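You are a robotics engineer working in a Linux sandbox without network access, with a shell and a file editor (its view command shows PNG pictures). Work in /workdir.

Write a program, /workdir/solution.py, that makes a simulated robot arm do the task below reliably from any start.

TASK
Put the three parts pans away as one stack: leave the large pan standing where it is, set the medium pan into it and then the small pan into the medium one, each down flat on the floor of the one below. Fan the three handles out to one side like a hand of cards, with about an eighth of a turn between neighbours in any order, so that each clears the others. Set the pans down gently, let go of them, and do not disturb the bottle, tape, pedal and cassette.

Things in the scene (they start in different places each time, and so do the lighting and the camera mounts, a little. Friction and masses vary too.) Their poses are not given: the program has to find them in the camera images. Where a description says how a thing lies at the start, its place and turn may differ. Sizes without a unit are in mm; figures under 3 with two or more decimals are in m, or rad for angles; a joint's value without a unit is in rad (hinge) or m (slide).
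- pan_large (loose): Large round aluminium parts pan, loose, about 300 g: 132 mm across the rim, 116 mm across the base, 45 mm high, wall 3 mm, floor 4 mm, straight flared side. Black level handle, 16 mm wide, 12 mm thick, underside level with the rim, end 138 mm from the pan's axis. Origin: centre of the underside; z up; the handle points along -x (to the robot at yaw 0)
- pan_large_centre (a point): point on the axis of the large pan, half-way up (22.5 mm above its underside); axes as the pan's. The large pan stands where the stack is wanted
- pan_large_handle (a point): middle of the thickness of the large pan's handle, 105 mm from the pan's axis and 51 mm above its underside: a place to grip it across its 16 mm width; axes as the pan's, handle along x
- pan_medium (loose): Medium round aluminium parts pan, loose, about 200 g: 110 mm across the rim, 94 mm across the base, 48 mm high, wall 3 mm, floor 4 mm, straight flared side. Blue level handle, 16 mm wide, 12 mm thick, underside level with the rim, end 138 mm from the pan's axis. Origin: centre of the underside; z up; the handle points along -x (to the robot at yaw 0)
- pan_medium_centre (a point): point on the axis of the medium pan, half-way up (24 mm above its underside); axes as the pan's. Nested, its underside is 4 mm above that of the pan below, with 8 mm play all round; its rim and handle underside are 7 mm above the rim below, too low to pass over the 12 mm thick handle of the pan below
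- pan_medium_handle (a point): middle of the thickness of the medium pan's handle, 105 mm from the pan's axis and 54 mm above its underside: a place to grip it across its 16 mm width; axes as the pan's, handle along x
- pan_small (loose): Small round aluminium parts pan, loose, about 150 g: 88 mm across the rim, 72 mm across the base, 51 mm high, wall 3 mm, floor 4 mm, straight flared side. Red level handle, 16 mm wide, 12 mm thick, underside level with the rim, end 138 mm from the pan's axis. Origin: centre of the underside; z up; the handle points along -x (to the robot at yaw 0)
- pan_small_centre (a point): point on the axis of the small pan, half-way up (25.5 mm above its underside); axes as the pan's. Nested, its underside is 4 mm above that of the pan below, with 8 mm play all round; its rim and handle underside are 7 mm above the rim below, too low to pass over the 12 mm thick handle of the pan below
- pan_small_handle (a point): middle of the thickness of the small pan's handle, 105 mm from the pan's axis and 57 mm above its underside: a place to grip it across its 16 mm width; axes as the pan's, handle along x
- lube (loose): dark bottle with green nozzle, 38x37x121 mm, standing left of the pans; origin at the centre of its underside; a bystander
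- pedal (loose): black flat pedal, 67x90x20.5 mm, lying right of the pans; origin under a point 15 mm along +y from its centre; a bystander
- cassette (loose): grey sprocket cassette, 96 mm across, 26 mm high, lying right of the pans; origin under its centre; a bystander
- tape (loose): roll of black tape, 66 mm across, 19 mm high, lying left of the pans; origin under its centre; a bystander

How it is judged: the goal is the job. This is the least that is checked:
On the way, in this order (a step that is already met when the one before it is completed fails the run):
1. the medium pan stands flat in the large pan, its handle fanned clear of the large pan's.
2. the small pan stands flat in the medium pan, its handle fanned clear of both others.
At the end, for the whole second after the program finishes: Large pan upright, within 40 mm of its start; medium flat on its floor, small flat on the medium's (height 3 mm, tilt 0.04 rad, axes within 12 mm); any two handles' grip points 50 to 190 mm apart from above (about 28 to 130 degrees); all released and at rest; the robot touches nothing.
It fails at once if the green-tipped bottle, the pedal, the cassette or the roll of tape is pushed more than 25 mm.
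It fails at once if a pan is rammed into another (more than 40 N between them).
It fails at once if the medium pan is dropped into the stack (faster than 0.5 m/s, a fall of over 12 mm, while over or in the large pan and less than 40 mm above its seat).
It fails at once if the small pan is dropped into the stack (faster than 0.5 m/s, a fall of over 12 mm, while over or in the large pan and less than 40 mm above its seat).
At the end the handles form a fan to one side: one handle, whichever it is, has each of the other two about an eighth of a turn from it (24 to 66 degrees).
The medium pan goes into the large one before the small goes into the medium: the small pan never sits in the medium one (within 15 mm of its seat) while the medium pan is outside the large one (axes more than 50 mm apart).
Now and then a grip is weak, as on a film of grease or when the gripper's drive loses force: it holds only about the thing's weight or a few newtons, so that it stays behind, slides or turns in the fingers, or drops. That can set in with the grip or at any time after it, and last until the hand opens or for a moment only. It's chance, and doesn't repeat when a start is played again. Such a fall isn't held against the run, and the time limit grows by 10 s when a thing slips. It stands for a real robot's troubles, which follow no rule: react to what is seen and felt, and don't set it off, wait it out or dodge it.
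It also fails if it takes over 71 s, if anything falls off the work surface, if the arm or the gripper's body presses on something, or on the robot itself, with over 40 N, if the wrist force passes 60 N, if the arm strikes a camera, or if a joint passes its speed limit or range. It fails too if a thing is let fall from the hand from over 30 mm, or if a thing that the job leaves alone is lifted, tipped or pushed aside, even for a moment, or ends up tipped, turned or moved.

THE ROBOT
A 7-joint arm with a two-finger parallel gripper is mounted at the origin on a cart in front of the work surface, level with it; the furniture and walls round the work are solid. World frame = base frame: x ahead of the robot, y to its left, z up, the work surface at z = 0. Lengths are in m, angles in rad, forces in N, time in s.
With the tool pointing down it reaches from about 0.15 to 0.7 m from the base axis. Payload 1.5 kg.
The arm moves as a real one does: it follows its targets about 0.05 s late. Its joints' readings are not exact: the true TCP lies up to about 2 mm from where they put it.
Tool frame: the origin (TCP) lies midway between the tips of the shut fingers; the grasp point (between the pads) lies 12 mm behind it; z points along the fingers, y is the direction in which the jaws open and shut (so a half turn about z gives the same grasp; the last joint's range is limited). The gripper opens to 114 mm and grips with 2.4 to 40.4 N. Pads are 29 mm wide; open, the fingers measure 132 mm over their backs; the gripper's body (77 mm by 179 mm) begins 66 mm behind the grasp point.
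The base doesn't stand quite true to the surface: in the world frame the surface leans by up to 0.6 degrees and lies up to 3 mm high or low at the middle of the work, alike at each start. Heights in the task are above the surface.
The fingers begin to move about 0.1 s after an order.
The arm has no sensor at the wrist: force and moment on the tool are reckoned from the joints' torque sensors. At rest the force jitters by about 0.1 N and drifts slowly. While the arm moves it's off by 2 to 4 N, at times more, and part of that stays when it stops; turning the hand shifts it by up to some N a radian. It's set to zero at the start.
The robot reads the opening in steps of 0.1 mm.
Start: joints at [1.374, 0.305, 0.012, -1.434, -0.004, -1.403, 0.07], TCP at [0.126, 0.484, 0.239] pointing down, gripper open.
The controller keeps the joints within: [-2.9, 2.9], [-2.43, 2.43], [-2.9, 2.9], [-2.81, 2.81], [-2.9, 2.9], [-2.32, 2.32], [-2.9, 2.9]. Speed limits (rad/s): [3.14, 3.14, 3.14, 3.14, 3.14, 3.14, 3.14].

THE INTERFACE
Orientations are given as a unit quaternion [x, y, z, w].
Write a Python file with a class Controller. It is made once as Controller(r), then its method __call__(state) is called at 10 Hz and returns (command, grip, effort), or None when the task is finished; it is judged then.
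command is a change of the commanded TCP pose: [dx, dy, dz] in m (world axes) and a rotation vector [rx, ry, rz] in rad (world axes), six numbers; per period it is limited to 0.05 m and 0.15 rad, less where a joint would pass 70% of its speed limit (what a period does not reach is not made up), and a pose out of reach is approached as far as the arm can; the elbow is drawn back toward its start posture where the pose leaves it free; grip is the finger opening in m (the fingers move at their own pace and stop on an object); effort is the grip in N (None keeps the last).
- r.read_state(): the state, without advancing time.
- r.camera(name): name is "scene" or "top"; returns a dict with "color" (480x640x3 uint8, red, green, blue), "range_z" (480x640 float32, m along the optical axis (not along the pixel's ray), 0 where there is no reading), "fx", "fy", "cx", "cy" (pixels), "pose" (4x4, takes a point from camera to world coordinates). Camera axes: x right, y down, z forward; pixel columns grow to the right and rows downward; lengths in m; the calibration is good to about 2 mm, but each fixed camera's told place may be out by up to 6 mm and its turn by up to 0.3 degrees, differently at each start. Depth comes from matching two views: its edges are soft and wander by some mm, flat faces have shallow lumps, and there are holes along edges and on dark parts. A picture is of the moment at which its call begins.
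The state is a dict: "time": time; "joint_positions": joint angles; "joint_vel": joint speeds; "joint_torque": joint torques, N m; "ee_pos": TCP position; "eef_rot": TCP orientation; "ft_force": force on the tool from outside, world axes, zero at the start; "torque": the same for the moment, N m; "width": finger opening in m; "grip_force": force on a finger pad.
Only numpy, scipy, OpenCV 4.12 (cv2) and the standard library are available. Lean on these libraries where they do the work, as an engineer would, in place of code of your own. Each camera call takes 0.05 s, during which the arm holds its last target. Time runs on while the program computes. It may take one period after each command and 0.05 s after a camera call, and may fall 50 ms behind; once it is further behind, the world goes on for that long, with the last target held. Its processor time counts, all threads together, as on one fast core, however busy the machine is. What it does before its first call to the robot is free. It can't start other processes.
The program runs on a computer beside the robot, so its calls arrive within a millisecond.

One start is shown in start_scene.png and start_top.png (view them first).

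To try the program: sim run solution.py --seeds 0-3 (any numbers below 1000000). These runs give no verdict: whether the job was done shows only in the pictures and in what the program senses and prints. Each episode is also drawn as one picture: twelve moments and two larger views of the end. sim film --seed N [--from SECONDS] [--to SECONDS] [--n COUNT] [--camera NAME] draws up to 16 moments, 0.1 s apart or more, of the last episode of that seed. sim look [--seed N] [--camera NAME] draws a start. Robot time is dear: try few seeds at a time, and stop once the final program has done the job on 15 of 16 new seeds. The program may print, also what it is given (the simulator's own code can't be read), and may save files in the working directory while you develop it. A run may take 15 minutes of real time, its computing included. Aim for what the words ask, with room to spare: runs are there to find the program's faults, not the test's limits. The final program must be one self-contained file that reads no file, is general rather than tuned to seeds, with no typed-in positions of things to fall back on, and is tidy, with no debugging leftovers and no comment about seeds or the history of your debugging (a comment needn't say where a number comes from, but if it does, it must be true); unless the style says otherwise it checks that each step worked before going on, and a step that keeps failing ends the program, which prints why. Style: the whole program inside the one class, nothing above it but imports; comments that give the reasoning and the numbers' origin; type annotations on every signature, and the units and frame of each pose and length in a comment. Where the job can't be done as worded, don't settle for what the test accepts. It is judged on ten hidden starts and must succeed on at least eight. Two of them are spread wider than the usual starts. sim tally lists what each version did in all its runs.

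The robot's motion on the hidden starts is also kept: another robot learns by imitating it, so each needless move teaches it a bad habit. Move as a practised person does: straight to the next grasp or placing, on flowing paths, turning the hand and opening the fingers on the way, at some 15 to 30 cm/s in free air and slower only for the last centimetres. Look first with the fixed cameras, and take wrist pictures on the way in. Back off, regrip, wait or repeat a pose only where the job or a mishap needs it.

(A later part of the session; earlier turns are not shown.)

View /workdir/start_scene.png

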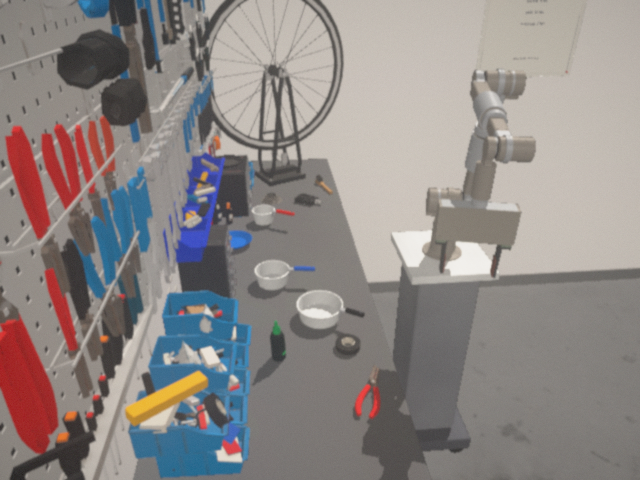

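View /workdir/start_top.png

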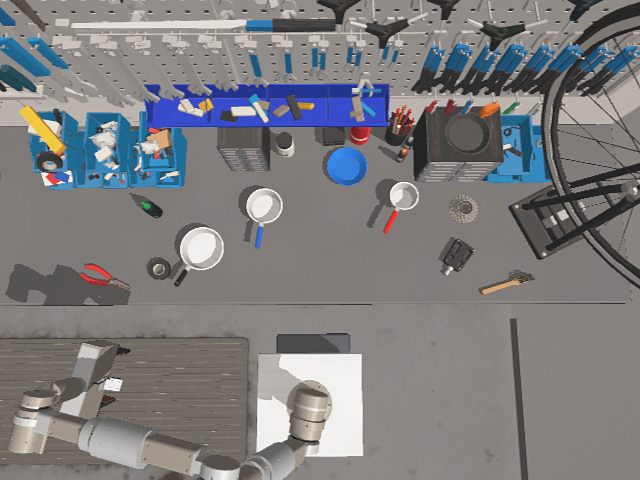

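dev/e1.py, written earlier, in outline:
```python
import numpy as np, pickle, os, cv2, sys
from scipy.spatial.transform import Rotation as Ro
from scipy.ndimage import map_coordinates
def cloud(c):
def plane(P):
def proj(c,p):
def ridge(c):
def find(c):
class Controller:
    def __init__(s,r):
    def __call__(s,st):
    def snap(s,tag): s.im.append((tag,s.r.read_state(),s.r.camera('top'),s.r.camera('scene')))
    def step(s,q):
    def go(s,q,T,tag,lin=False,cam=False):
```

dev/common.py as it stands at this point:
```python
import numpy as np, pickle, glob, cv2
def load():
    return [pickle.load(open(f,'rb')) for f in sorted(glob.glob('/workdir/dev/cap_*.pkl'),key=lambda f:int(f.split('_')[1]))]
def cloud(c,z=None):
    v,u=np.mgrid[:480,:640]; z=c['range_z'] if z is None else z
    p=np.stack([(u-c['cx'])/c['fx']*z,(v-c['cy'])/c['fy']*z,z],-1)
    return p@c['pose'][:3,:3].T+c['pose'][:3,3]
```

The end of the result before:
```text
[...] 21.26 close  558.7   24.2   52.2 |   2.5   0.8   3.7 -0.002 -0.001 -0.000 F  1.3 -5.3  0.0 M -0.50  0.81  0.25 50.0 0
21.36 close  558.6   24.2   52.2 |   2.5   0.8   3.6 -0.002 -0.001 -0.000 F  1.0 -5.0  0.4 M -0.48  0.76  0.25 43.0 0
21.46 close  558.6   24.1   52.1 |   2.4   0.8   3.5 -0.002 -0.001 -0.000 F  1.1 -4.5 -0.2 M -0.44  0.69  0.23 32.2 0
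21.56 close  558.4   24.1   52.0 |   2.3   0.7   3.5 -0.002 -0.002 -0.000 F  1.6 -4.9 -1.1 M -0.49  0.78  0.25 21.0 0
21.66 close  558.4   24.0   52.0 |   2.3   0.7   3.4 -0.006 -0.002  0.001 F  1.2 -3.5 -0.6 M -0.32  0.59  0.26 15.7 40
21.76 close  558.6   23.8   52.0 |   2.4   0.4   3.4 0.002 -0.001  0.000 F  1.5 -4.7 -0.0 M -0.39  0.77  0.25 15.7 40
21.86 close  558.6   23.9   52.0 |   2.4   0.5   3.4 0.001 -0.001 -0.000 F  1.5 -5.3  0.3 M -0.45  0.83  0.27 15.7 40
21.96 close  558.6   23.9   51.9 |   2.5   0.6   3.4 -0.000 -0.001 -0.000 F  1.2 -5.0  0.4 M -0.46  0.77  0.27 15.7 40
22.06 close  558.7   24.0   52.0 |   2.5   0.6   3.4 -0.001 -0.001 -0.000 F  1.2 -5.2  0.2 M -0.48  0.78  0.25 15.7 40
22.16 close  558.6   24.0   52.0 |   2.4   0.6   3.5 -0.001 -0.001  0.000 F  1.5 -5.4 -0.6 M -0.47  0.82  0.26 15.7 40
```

```bash
cd /workdir/dev; sed -n '201,$p' l1.txt | awk 'NR%2==0 || /seat/'; cat > v2.py <<'E'
import pickle,numpy as np,cv2
from e1 import proj
log,im=pickle.load(open('e1.pkl','rb'))
o=[]
for tag,st,t,s in im[1:]:
    r=[]
    for c in(t,s):
        uv=proj(c,st['ee_pos']+[.04,0,0]);x=cv2.getRectSubPix(c['color'][...,::-1].copy(),(100,90),tuple(uv));x=cv2.resize(x,None,fx=3,fy=3,interpolation=cv2.INTER_CUBIC);cv2.putText(x,tag,(5,20),0,.6,(0,255,255),2);r.append(x)
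    o.append(np.vstack(r))
cv2.imwrite('../pics/e1.png',np.vstack([np.hstack(o[:7]),np.hstack(o[7:])]))
print(np.array([l['joint_positions'] for l in log[::15]]).round(2))
E
python3 v2.py
```

View /workdir/pics/e1.png

View /workdir/pics/film_9_0.png

```text
22.36 lift   558.4   24.1   52.2 |   2.2   0.7   1.3 -0.002 -0.001  0.000 F  1.5 -4.8 -1.2 M -0.43  0.72  0.25 15.7 40
22.66 lift   554.7   24.0   56.3 |  -1.5   0.7 -10.6 -0.002 -0.010 -0.000 F  1.5 -6.4 -2.8 M -0.65  0.87  0.31 15.7 40
22.86 lift   556.7   23.8   76.6 |   0.5   0.5 -14.5 -0.001 -0.005 -0.001 F  1.7 -5.0 -3.2 M -0.52  0.67  0.25 15.7 40
23.06 lift   558.2   24.1  102.3 |   2.0   0.7 -12.9 -0.001 -0.001 -0.000 F  1.7 -6.1 -2.5 M -0.60  0.83  0.30 15.7 40
23.26 lift   558.7   24.1  125.1 |   2.5   0.7  -6.1 -0.002  0.000 -0.000 F  0.9 -4.5 -2.6 M -0.50  0.53  0.23 15.7 40
23.46 wait   558.9   24.2  137.2 |   2.8   0.8   3.7 -0.002  0.001 -0.000 F  1.7 -4.8 -1.5 M -0.42  0.67  0.24 15.7 40
23.66 wait   558.8   24.2  137.9 |   2.6   0.8   4.4 -0.002  0.000  0.000 F  1.5 -7.0 -2.4 M -0.76  0.89  0.31 15.7 40
23.86 wait   558.8   24.2  137.9 |   2.6   0.8   4.3 -0.002  0.000  0.000 F  1.5 -6.6 -3.1 M -0.73  0.87  0.33 15.7 40
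24.16 carry  558.8   24.1  137.9 |   2.7   5.0   4.3 0.011 -0.000  0.000 F  1.9 -5.9 -3.2 M -0.61  0.81  0.30 15.7 40
24.36 carry  558.7   20.2  137.9 |   2.8  13.0   4.2 0.034 -0.000  0.001 F  2.2 -4.6 -1.5 M -0.33  0.77  0.27 15.7 40
24.56 carry  558.3    4.1  138.3 |   2.7  14.9   4.3 0.045  0.000  0.000 F  1.6 -4.1 -1.7 M -0.33  0.62  0.21 15.7 40
24.76 carry  558.0  -16.0  139.5 |   2.8  17.5   5.3 0.055  0.002  0.000 F  1.1 -4.6 -2.9 M -0.42  0.65  0.23 15.7 40
24.96 carry  558.0  -39.9  140.7 |   3.2  19.6   6.2 0.062  0.004 -0.000 F  1.1 -6.1 -2.6 M -0.50  0.89  0.31 15.7 40
25.16 carry  557.4  -66.4  139.6 |   3.0  20.8   4.8 0.066  0.002 -0.000 F  0.2 -6.0 -2.0 M -0.49  0.80  0.30 15.7 40
25.36 carry  556.9  -94.4  139.3 |   2.9  21.0   4.1 0.067  0.000 -0.000 F  1.3 -7.0 -2.3 M -0.28  1.11  0.35 15.7 40
25.56 carry  556.4 -122.4  139.5 |   2.9  20.1   4.0 0.064  0.000 -0.000 F -0.1 -7.1 -2.4 M -0.45  1.06  0.34 15.7 40
25.76 carry  555.9 -148.9  139.8 |   2.8  18.1   4.0 0.057 -0.000 -0.000 F  0.2 -6.8 -1.2 M -0.21  1.07  0.34 15.7 40
25.96 carry  555.4 -173.0  140.0 |   2.6  14.6   4.0 0.046 -0.000  0.000 F  0.3 -7.3 -2.6 M -0.16  1.15  0.34 15.7 40
26.16 carry  554.4 -193.9  140.3 |   1.8   8.8   4.1 0.029 -0.000 -0.001 F -0.8 -8.5 -2.8 M -0.28  1.31  0.37 15.7 40
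26.36 carry  554.2 -206.6  140.6 |   1.8   4.3   4.3 0.012 -0.000 -0.001 F -1.3 -7.7 -2.9 M -0.30  1.19  0.34 15.7 40
26.56 wait   554.6 -211.5  140.6 |   2.2   0.5   4.3 -0.002  0.000 -0.000 F -1.5 -6.8 -2.3 M -0.31  1.08  0.33 15.7 40
26.76 wait   555.5 -210.9  140.0 |   3.1   1.1   3.7 -0.002 -0.001  0.000 F -1.0 -7.9 -3.0 M -0.24  1.25  0.39 15.7 40
26.96 wait   556.5 -209.9  139.5 |   4.1   2.2   3.2 0.001 -0.001  0.000 F -2.0 -7.1 -2.9 M -0.40  1.11  0.37 15.7 40
27.26 lower  555.6 -211.0  138.9 |   3.2   1.0   9.4 -0.001 -0.001 -0.000 F  0.1 -6.4 -2.5 M -0.05  1.00  0.29 15.7 40
27.46 lower  555.4 -211.4  132.2 |   3.0   0.7  18.8 -0.002  0.004 -0.001 F -2.3 -6.9 -1.1 M -0.38  1.10  0.34 15.7 40
27.66 lower  555.3 -211.4  115.1 |   2.9   0.6  20.9 -0.003  0.004 -0.001 F -1.3 -7.0 -1.8 M -0.24  1.13  0.36 15.7 40
27.86 lower  554.9 -211.2   94.2 |   2.5   0.8  16.1 -0.002  0.001 -0.000 F -1.2 -6.3 -1.9 M -0.23  0.98  0.31 15.7 40
28.06 lower  554.8 -211.1   79.4 |   2.4   0.9   8.1 -0.002 -0.001  0.000 F -0.6 -7.2 -2.5 M -0.15  1.15  0.36 15.7 40
28.16 seat   554.7 -211.1   76.0 |   2.3   0.9   6.1 -0.002 -0.001  0.000 F -1.2 -6.5 -2.5 M -0.26  1.01  0.31 15.7 40
28.36 seat   555.2 -211.4   75.0 |   2.8   0.6   6.6 -0.002  0.001 -0.000 F -0.8 -7.4 -1.3 M -0.16  1.19  0.36 15.7 40
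28.46 seat   555.1 -211.3   73.5 |   2.7   0.8   6.5 -0.002  0.000 -0.000 F -0.6 -6.7 -3.1 M -0.17  1.06  0.32 15.7 40
28.56 seat   555.0 -211.3   72.0 |   2.6   0.8   6.4 -0.002  0.000 -0.000 F -0.4 -7.8 -2.0 M -0.10  1.24  0.37 15.7 40
28.66 seat   555.0 -211.2   70.5 |   2.6   0.8   6.4 -0.002  0.000 -0.000 F  0.3 -5.9 -1.6 M  0.05  0.92  0.27 15.7 40
28.76 seat   555.0 -211.2   69.0 |   2.6   0.8   6.3 -0.002  0.000 -0.000 F -0.5 -5.5 -0.9 M -0.08  0.86  0.26 15.7 40
28.86 seat   554.9 -211.2   67.6 |   2.6   0.8   6.3 -0.002  0.000 -0.000 F -2.3 -6.3 -2.4 M -0.44  0.99  0.32 15.7 40
28.96 seat   554.9 -211.2   66.2 |   2.6   0.8   6.3 -0.002  0.000 -0.000 F -1.7 -7.7 -1.2 M -0.28  1.23  0.38 15.7 40
29.06 seat   554.9 -211.2   64.7 |   2.6   0.8   6.3 -0.002  0.000 -0.000 F -1.4 -7.1 -2.4 M -0.30  1.13  0.33 15.7 40
29.16 seat   554.9 -211.2   63.3 |   2.5   0.8   6.3 -0.002 -0.000 -0.000 F -1.5 -8.4 -1.3 M -0.27  1.36  0.42 15.7 40
29.26 seat   554.9 -211.4   61.9 |   2.5   0.6   6.3 -0.003 -0.000 -0.000 F -0.9 -7.5 -2.3 M -0.19  1.20  0.36 15.7 40
29.36 seat   554.9 -211.5   60.5 |   2.5   0.5   6.3 -0.006 -0.000 -0.000 F -1.1 -7.3 -1.6 M -0.22  1.15  0.34 15.7 40
29.46 seat   555.0 -211.4   59.4 |   2.6   0.6   6.7 -0.010  0.000 -0.001 F -1.3 -7.1 -0.5 M -0.26  1.22  0.37 15.7 40
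29.56 seat   555.5 -211.8   59.1 |   3.2   0.3   7.8 -0.008  0.002 -0.002 F -3.1 -5.8  3.2 M -0.58  1.12  0.36 15.7 40
29.76 wait   556.2 -212.2   58.5 |   3.8  -0.2   7.2 -0.005  0.004 -0.003 F -1.9 -5.3  7.0 M -0.48  1.23  0.38 15.7 40
29.96 wait   556.4 -212.5   58.5 |   4.0  -0.5   7.2 -0.005  0.004 -0.004 F -3.4 -4.6  8.8 M -0.70  1.16  0.37 15.7 40
30.16 open   556.5 -212.5   58.4 |   4.1  -0.5   7.1 -0.005  0.004 -0.004 F -2.9 -4.5 10.2 M -0.59  1.18  0.38 15.7 40
30.46 open   556.7 -212.0   55.4 |   4.3   0.0   4.1 -0.006  0.005 -0.002 F -0.7 -7.6 -0.7 M -0.14  1.33  0.42 22.7 0
30.66 open   555.4 -211.5   55.0 |   3.0   0.5   3.7 -0.002  0.001 -0.000 F -1.6 -7.1 -0.3 M -0.29  1.23  0.33 39.2 0
30.86 open   555.6 -211.2   54.9 |   3.2   0.9   3.6 -0.002  0.001 -0.000 F -0.9 -6.9  0.8 M -0.11  1.23  0.34 40.0 0
31.06 up     555.1 -211.2   54.7 |   2.7   0.8   0.6 -0.002 -0.000  0.000 F -1.0 -7.7 -0.0 M -0.18  1.35  0.38 40.0 0
31.26 up     551.0 -209.8   57.2 |  -1.4   2.2 -15.4 -0.002 -0.012  0.004 F  0.0 -7.1 -2.9 M -0.05  1.25  0.35 40.0 0
31.46 up     554.7 -211.2   82.0 |   2.3   0.8 -18.6 -0.002 -0.001  0.000 F -2.2 -6.7 -0.4 M -0.43  1.14  0.35 40.0 0
31.66 up     555.0 -211.3  112.2 |   2.6   0.7 -16.5 -0.002  0.000 -0.000 F -0.2 -7.2 -1.4 M -0.13  1.24  0.36 40.0 0
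31.86 up     555.1 -211.3  138.8 |   2.7   0.7  -8.4 -0.002  0.001 -0.000 F -0.4 -7.7 -1.3 M -0.16  1.36  0.37 40.0 0
[[ 1.37  0.31  0.01 -1.44  0.   -1.4   0.07]
 [ 1.19  0.31 -0.11 -1.5   0.04 -1.33  0.14]
 [ 0.71  0.57 -0.18 -1.29  0.1  -1.29  0.36]
 [ 0.66  0.66 -0.09 -1.44  0.06 -1.05  0.39]
 [ 0.62  0.63 -0.03 -1.44  0.02 -1.09  0.42]
 [ 0.59  0.53 -0.   -1.38  0.   -1.22  0.41]
 [-0.17  0.41 -0.17 -1.59  0.07 -1.14 -0.39]
 [-0.45  0.52 -0.09 -1.44  0.05 -1.17 -0.57]
 [-0.49  0.58 -0.04 -1.54  0.03 -1.02 -0.55]
 [-0.5   0.59 -0.02 -1.55  0.01 -1.   -0.54]
 [-0.52  0.48  0.01 -1.41 -0.   -1.25 -0.52]
 [-0.08  0.43 -0.02 -1.48  0.01 -1.22  0.41]
 [ 0.11  0.54 -0.01 -1.49  0.   -1.11  0.85]
 [ 0.1   0.59  0.   -1.54 -0.   -1.02  0.85]
 [ 0.09  0.5   0.02 -1.44 -0.01 -1.2   0.86]
 [ 0.01  0.5  -0.03 -1.42  0.02 -1.22  0.95]
 [-0.25  0.59 -0.1  -1.28  0.06 -1.27  1.2 ]
 [-0.29  0.63 -0.04 -1.38  0.02 -1.13  1.23]
 [-0.31  0.65 -0.   -1.41 -0.   -1.08  1.25]
 [-0.32  0.65  0.02 -1.42 -0.01 -1.09  1.26]]
```

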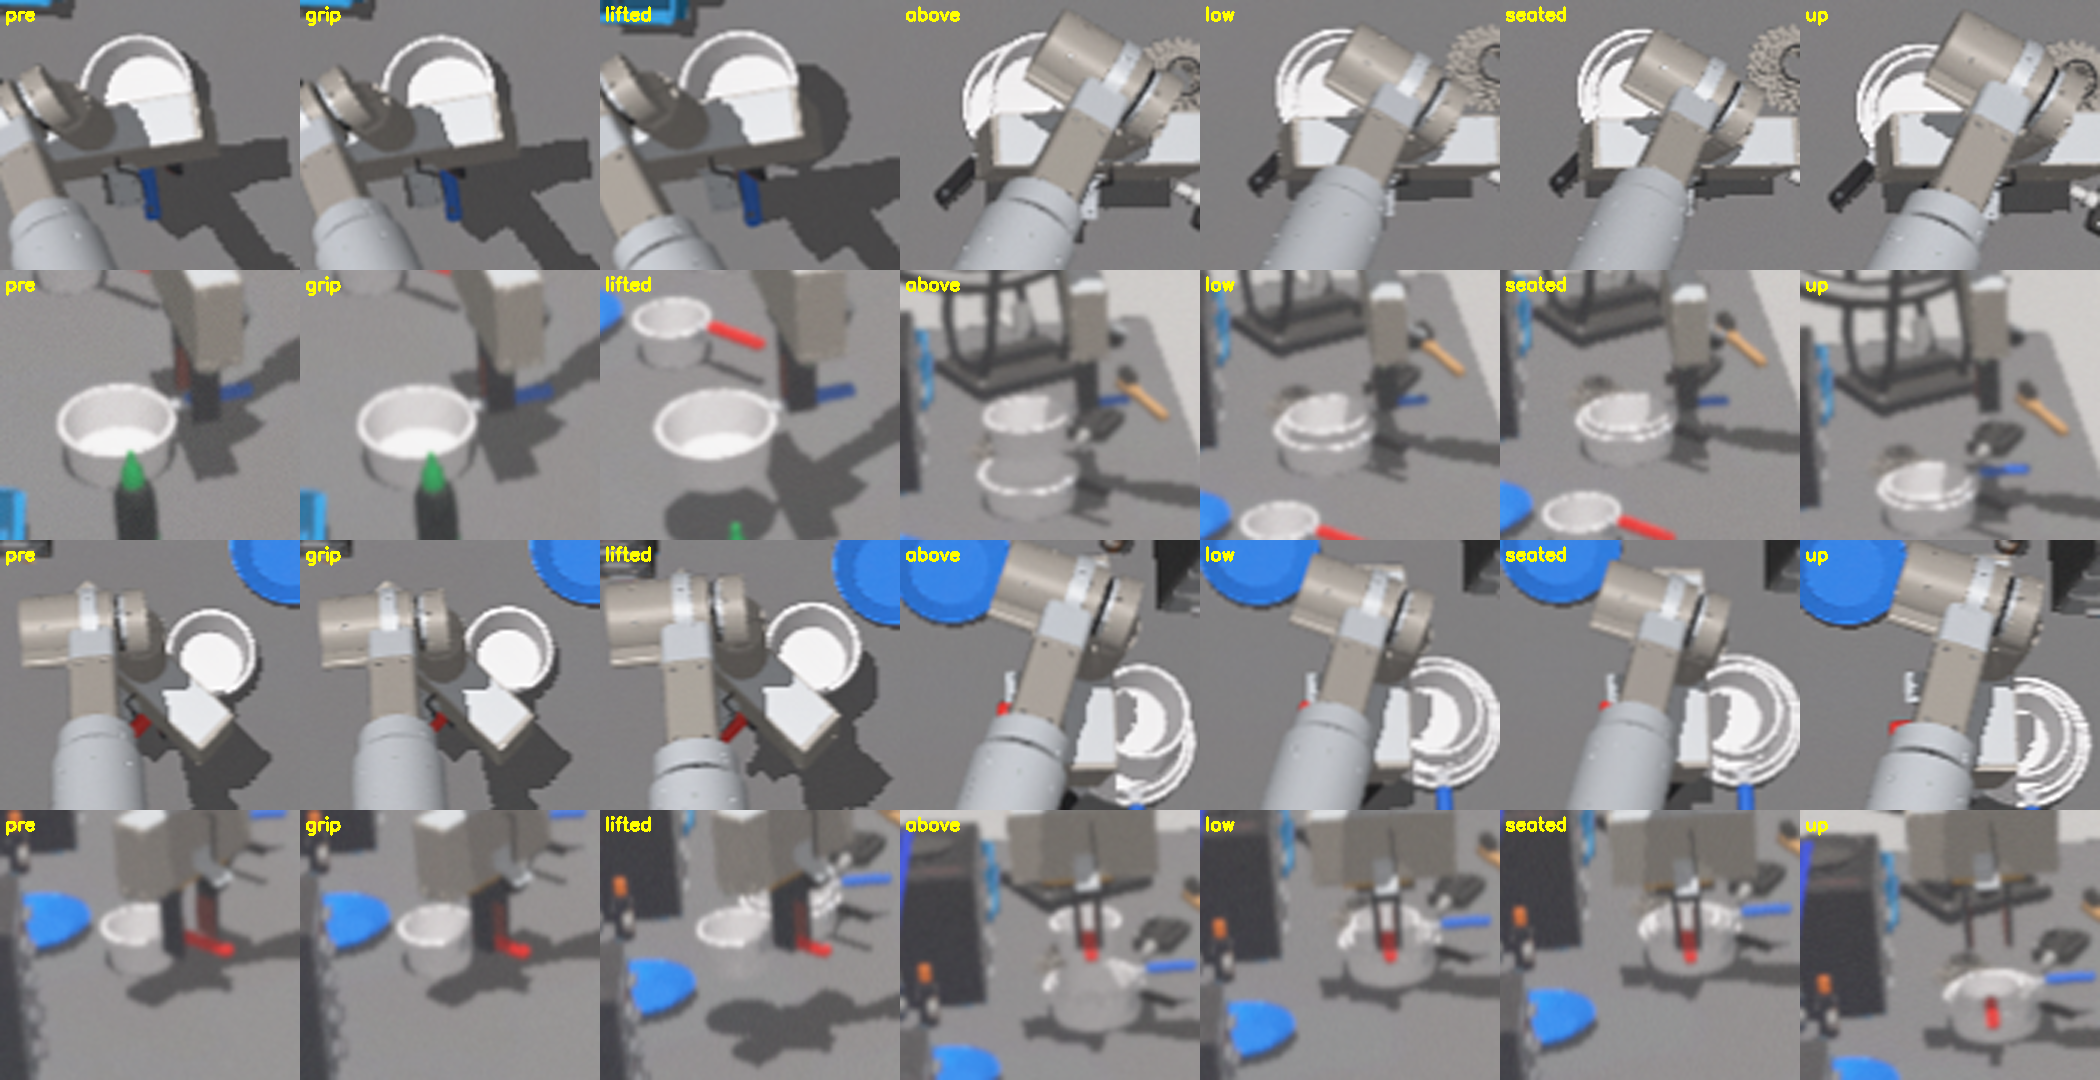

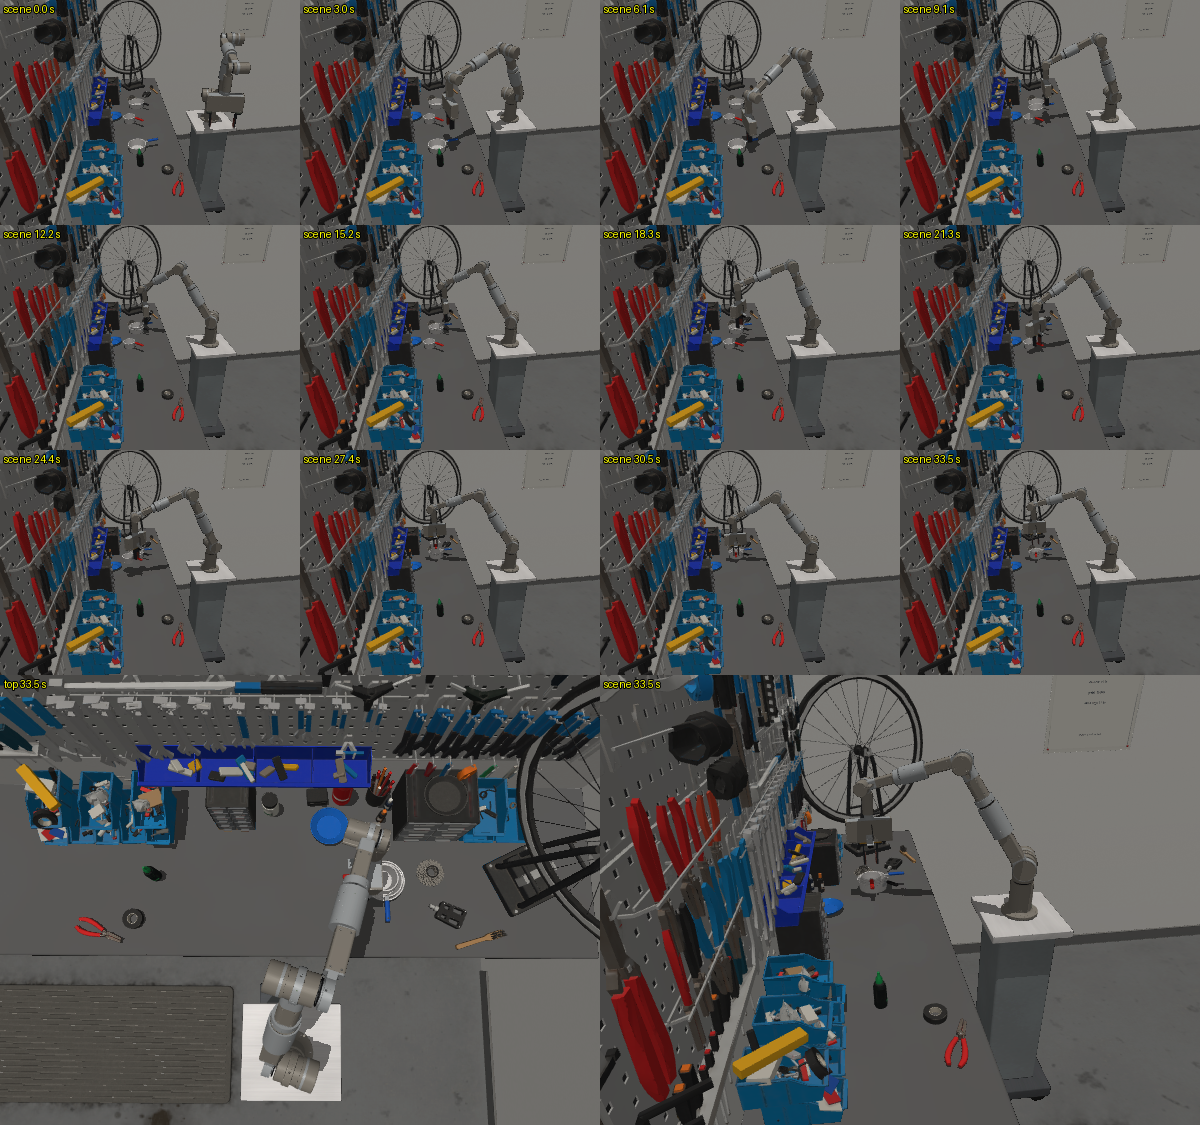

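```bash
cd /workdir/dev; cat > a1.py <<'E'
import pickle,numpy as np
from common import *
from scipy.spatial.transform import Rotation as Ro
np.set_printoptions(suppress=True,linewidth=200,precision=3)
log,im=pickle.load(open('e1.pkl','rb'))
R=Ro.from_quat([l['eef_rot'] for l in log]);F=R.inv().apply([l['ft_force'] for l in log]);M=R.inv().apply([l['torque'] for l in log]);t=np.array([l['time'] for l in log])
for a,b in((1,5),(7,12.5),(14.3,21),(23,29)):
    m=(t>a)&(t<b);A=np.diff(F[m],axis=0);y=np.diff(M[m,1]);c=np.linalg.lstsq(A,y,rcond=None)[0];print(c,(A@c-y).std()/1.41)
s=M[:,1]-.155*F[:,0]
for i in range(0,len(t),12):print('%5.1f %-6s'%(t[i],log[i]['tag']),s[i:i+12].round(2))
for d in load():
    c=d['top'][0];P=cloud(c);col=c['color'].astype(int);g=(col[...,1]-np.maximum(col[...,0],col[...,2])>30)&(P[...,0]<.7)&(P[...,1]>.3)&(P[...,1]<.6)&(c['range_z']>0)&(P[...,2]>.05)
    x=np.median(P[g],0);n=(np.hypot(*(P[...,:2]-x[:2]).T).T<.03)&(c['range_z']>0);print(x,P[n][:,2].max().round(3))
E
python3 a1.py
```

```text
[ 0.166 -0.002 -0.011] 0.01373595917062775
[ 0.166 -0.002 -0.014] 0.01348508143818106
[ 0.159 -0.004 -0.004] 0.020440146434736482
[ 0.169 -0.005 -0.011] 0.011356054881270531
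  0.0 idle   [-0.   -0.04 -0.03 -0.03 -0.04 -0.02 -0.   -0.02 -0.02 -0.04 -0.03 -0.01]
  1.4 to     [-0.03 -0.03 -0.05 -0.03 -0.03 -0.01 -0.01 -0.    0.01  0.03 -0.03  0.02]
  2.6 to     [ 0.03  0.03 -0.    0.02  0.02  0.    0.02  0.01 -0.02  0.05  0.01  0.05]
  3.8 down   [0.03 0.03 0.04 0.05 0.04 0.03 0.   0.04 0.03 0.04 0.01 0.02]
  5.1 close  [0.01 0.   0.01 0.03 0.03 0.02 0.04 0.01 0.02 0.02 0.03 0.07]
  6.4 lift   [-0.13 -0.14 -0.15 -0.14 -0.15 -0.14 -0.18 -0.13 -0.13 -0.15 -0.15 -0.13]
  7.6 carry  [-0.13 -0.14 -0.11 -0.13 -0.13 -0.14 -0.14 -0.14 -0.14 -0.15 -0.14 -0.17]
  8.9 carry  [-0.12 -0.18 -0.16 -0.13 -0.15 -0.16 -0.12 -0.17 -0.14 -0.1  -0.08 -0.13]
 10.1 carry  [-0.11 -0.15 -0.12 -0.12 -0.14 -0.13 -0.1  -0.13 -0.14 -0.14 -0.11 -0.14]
 11.4 lower  [-0.15 -0.13 -0.13 -0.09 -0.12 -0.13 -0.11 -0.14 -0.12 -0.13 -0.08 -0.09]
 12.7 seat   [0.   0.12 0.31 0.46 0.7  0.49 0.54 0.54 0.54 0.54 0.53 0.51]
 14.0 open   [ 0.48  0.06  0.03  0.02  0.05  0.04  0.05  0.02  0.06  0.05  0.07 -0.01]
 15.2 up     [ 0.06  0.05 -0.01  0.03  0.06  0.04  0.05  0.04  0.03  0.09  0.01  0.04]
 16.9 to     [0.03 0.05 0.03 0.06 0.07 0.05 0.06 0.08 0.07 0.06 0.08 0.08]
 18.7 to     [0.1  0.1  0.1  0.11 0.1  0.11 0.08 0.11 0.1  0.08 0.09 0.08]
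 20.2 down   [0.12 0.1  0.11 0.1  0.12 0.11 0.1  0.13 0.09 0.1  0.11 0.11]
 21.5 close  [ 0.09  0.08  0.08  0.09  0.1   0.1   0.09  0.08  0.06  0.04 -0.02  0.01]
 22.8 lift   [-0.   -0.05  0.02 -0.01 -0.02 -0.05 -0.05 -0.02 -0.02 -0.02  0.   -0.01]
 24.0 carry  [-0.05 -0.03 -0.    0.02 -0.06 -0.02  0.   -0.01 -0.03  0.01 -0.02 -0.02]
 25.3 carry  [-0.01  0.03  0.02  0.02  0.03  0.03 -0.03  0.02  0.   -0.   -0.01  0.  ]
 26.5 carry  [0.   0.02 0.01 0.03 0.04 0.02 0.03 0.01 0.04 0.04 0.04 0.05]
 27.8 lower  [ 0.03  0.    0.04  0.03 -0.    0.04  0.02  0.03  0.    0.01  0.01  0.05]
 29.1 seat   [0.03 0.07 0.05 0.02 0.13 0.22 0.37 0.41 0.42 0.45 0.48 0.48]
 30.4 open   [0.49 0.16 0.14 0.13 0.14 0.16 0.15 0.16 0.15 0.15 0.11 0.11]
 31.6 up     [0.12 0.12 0.11 0.16 0.12]
[0.574 0.462 0.099] 0.107
[0.581 0.504 0.083] 0.096
[0.607 0.457 0.093] 0.107
[0.614 0.512 0.097] 0.107
[0.586 0.528 0.09 ] 0.106
[0.624 0.523 0.089] 0.104
[0.65  0.535 0.081] 0.093
[0.564 0.472 0.092] 0.106
```

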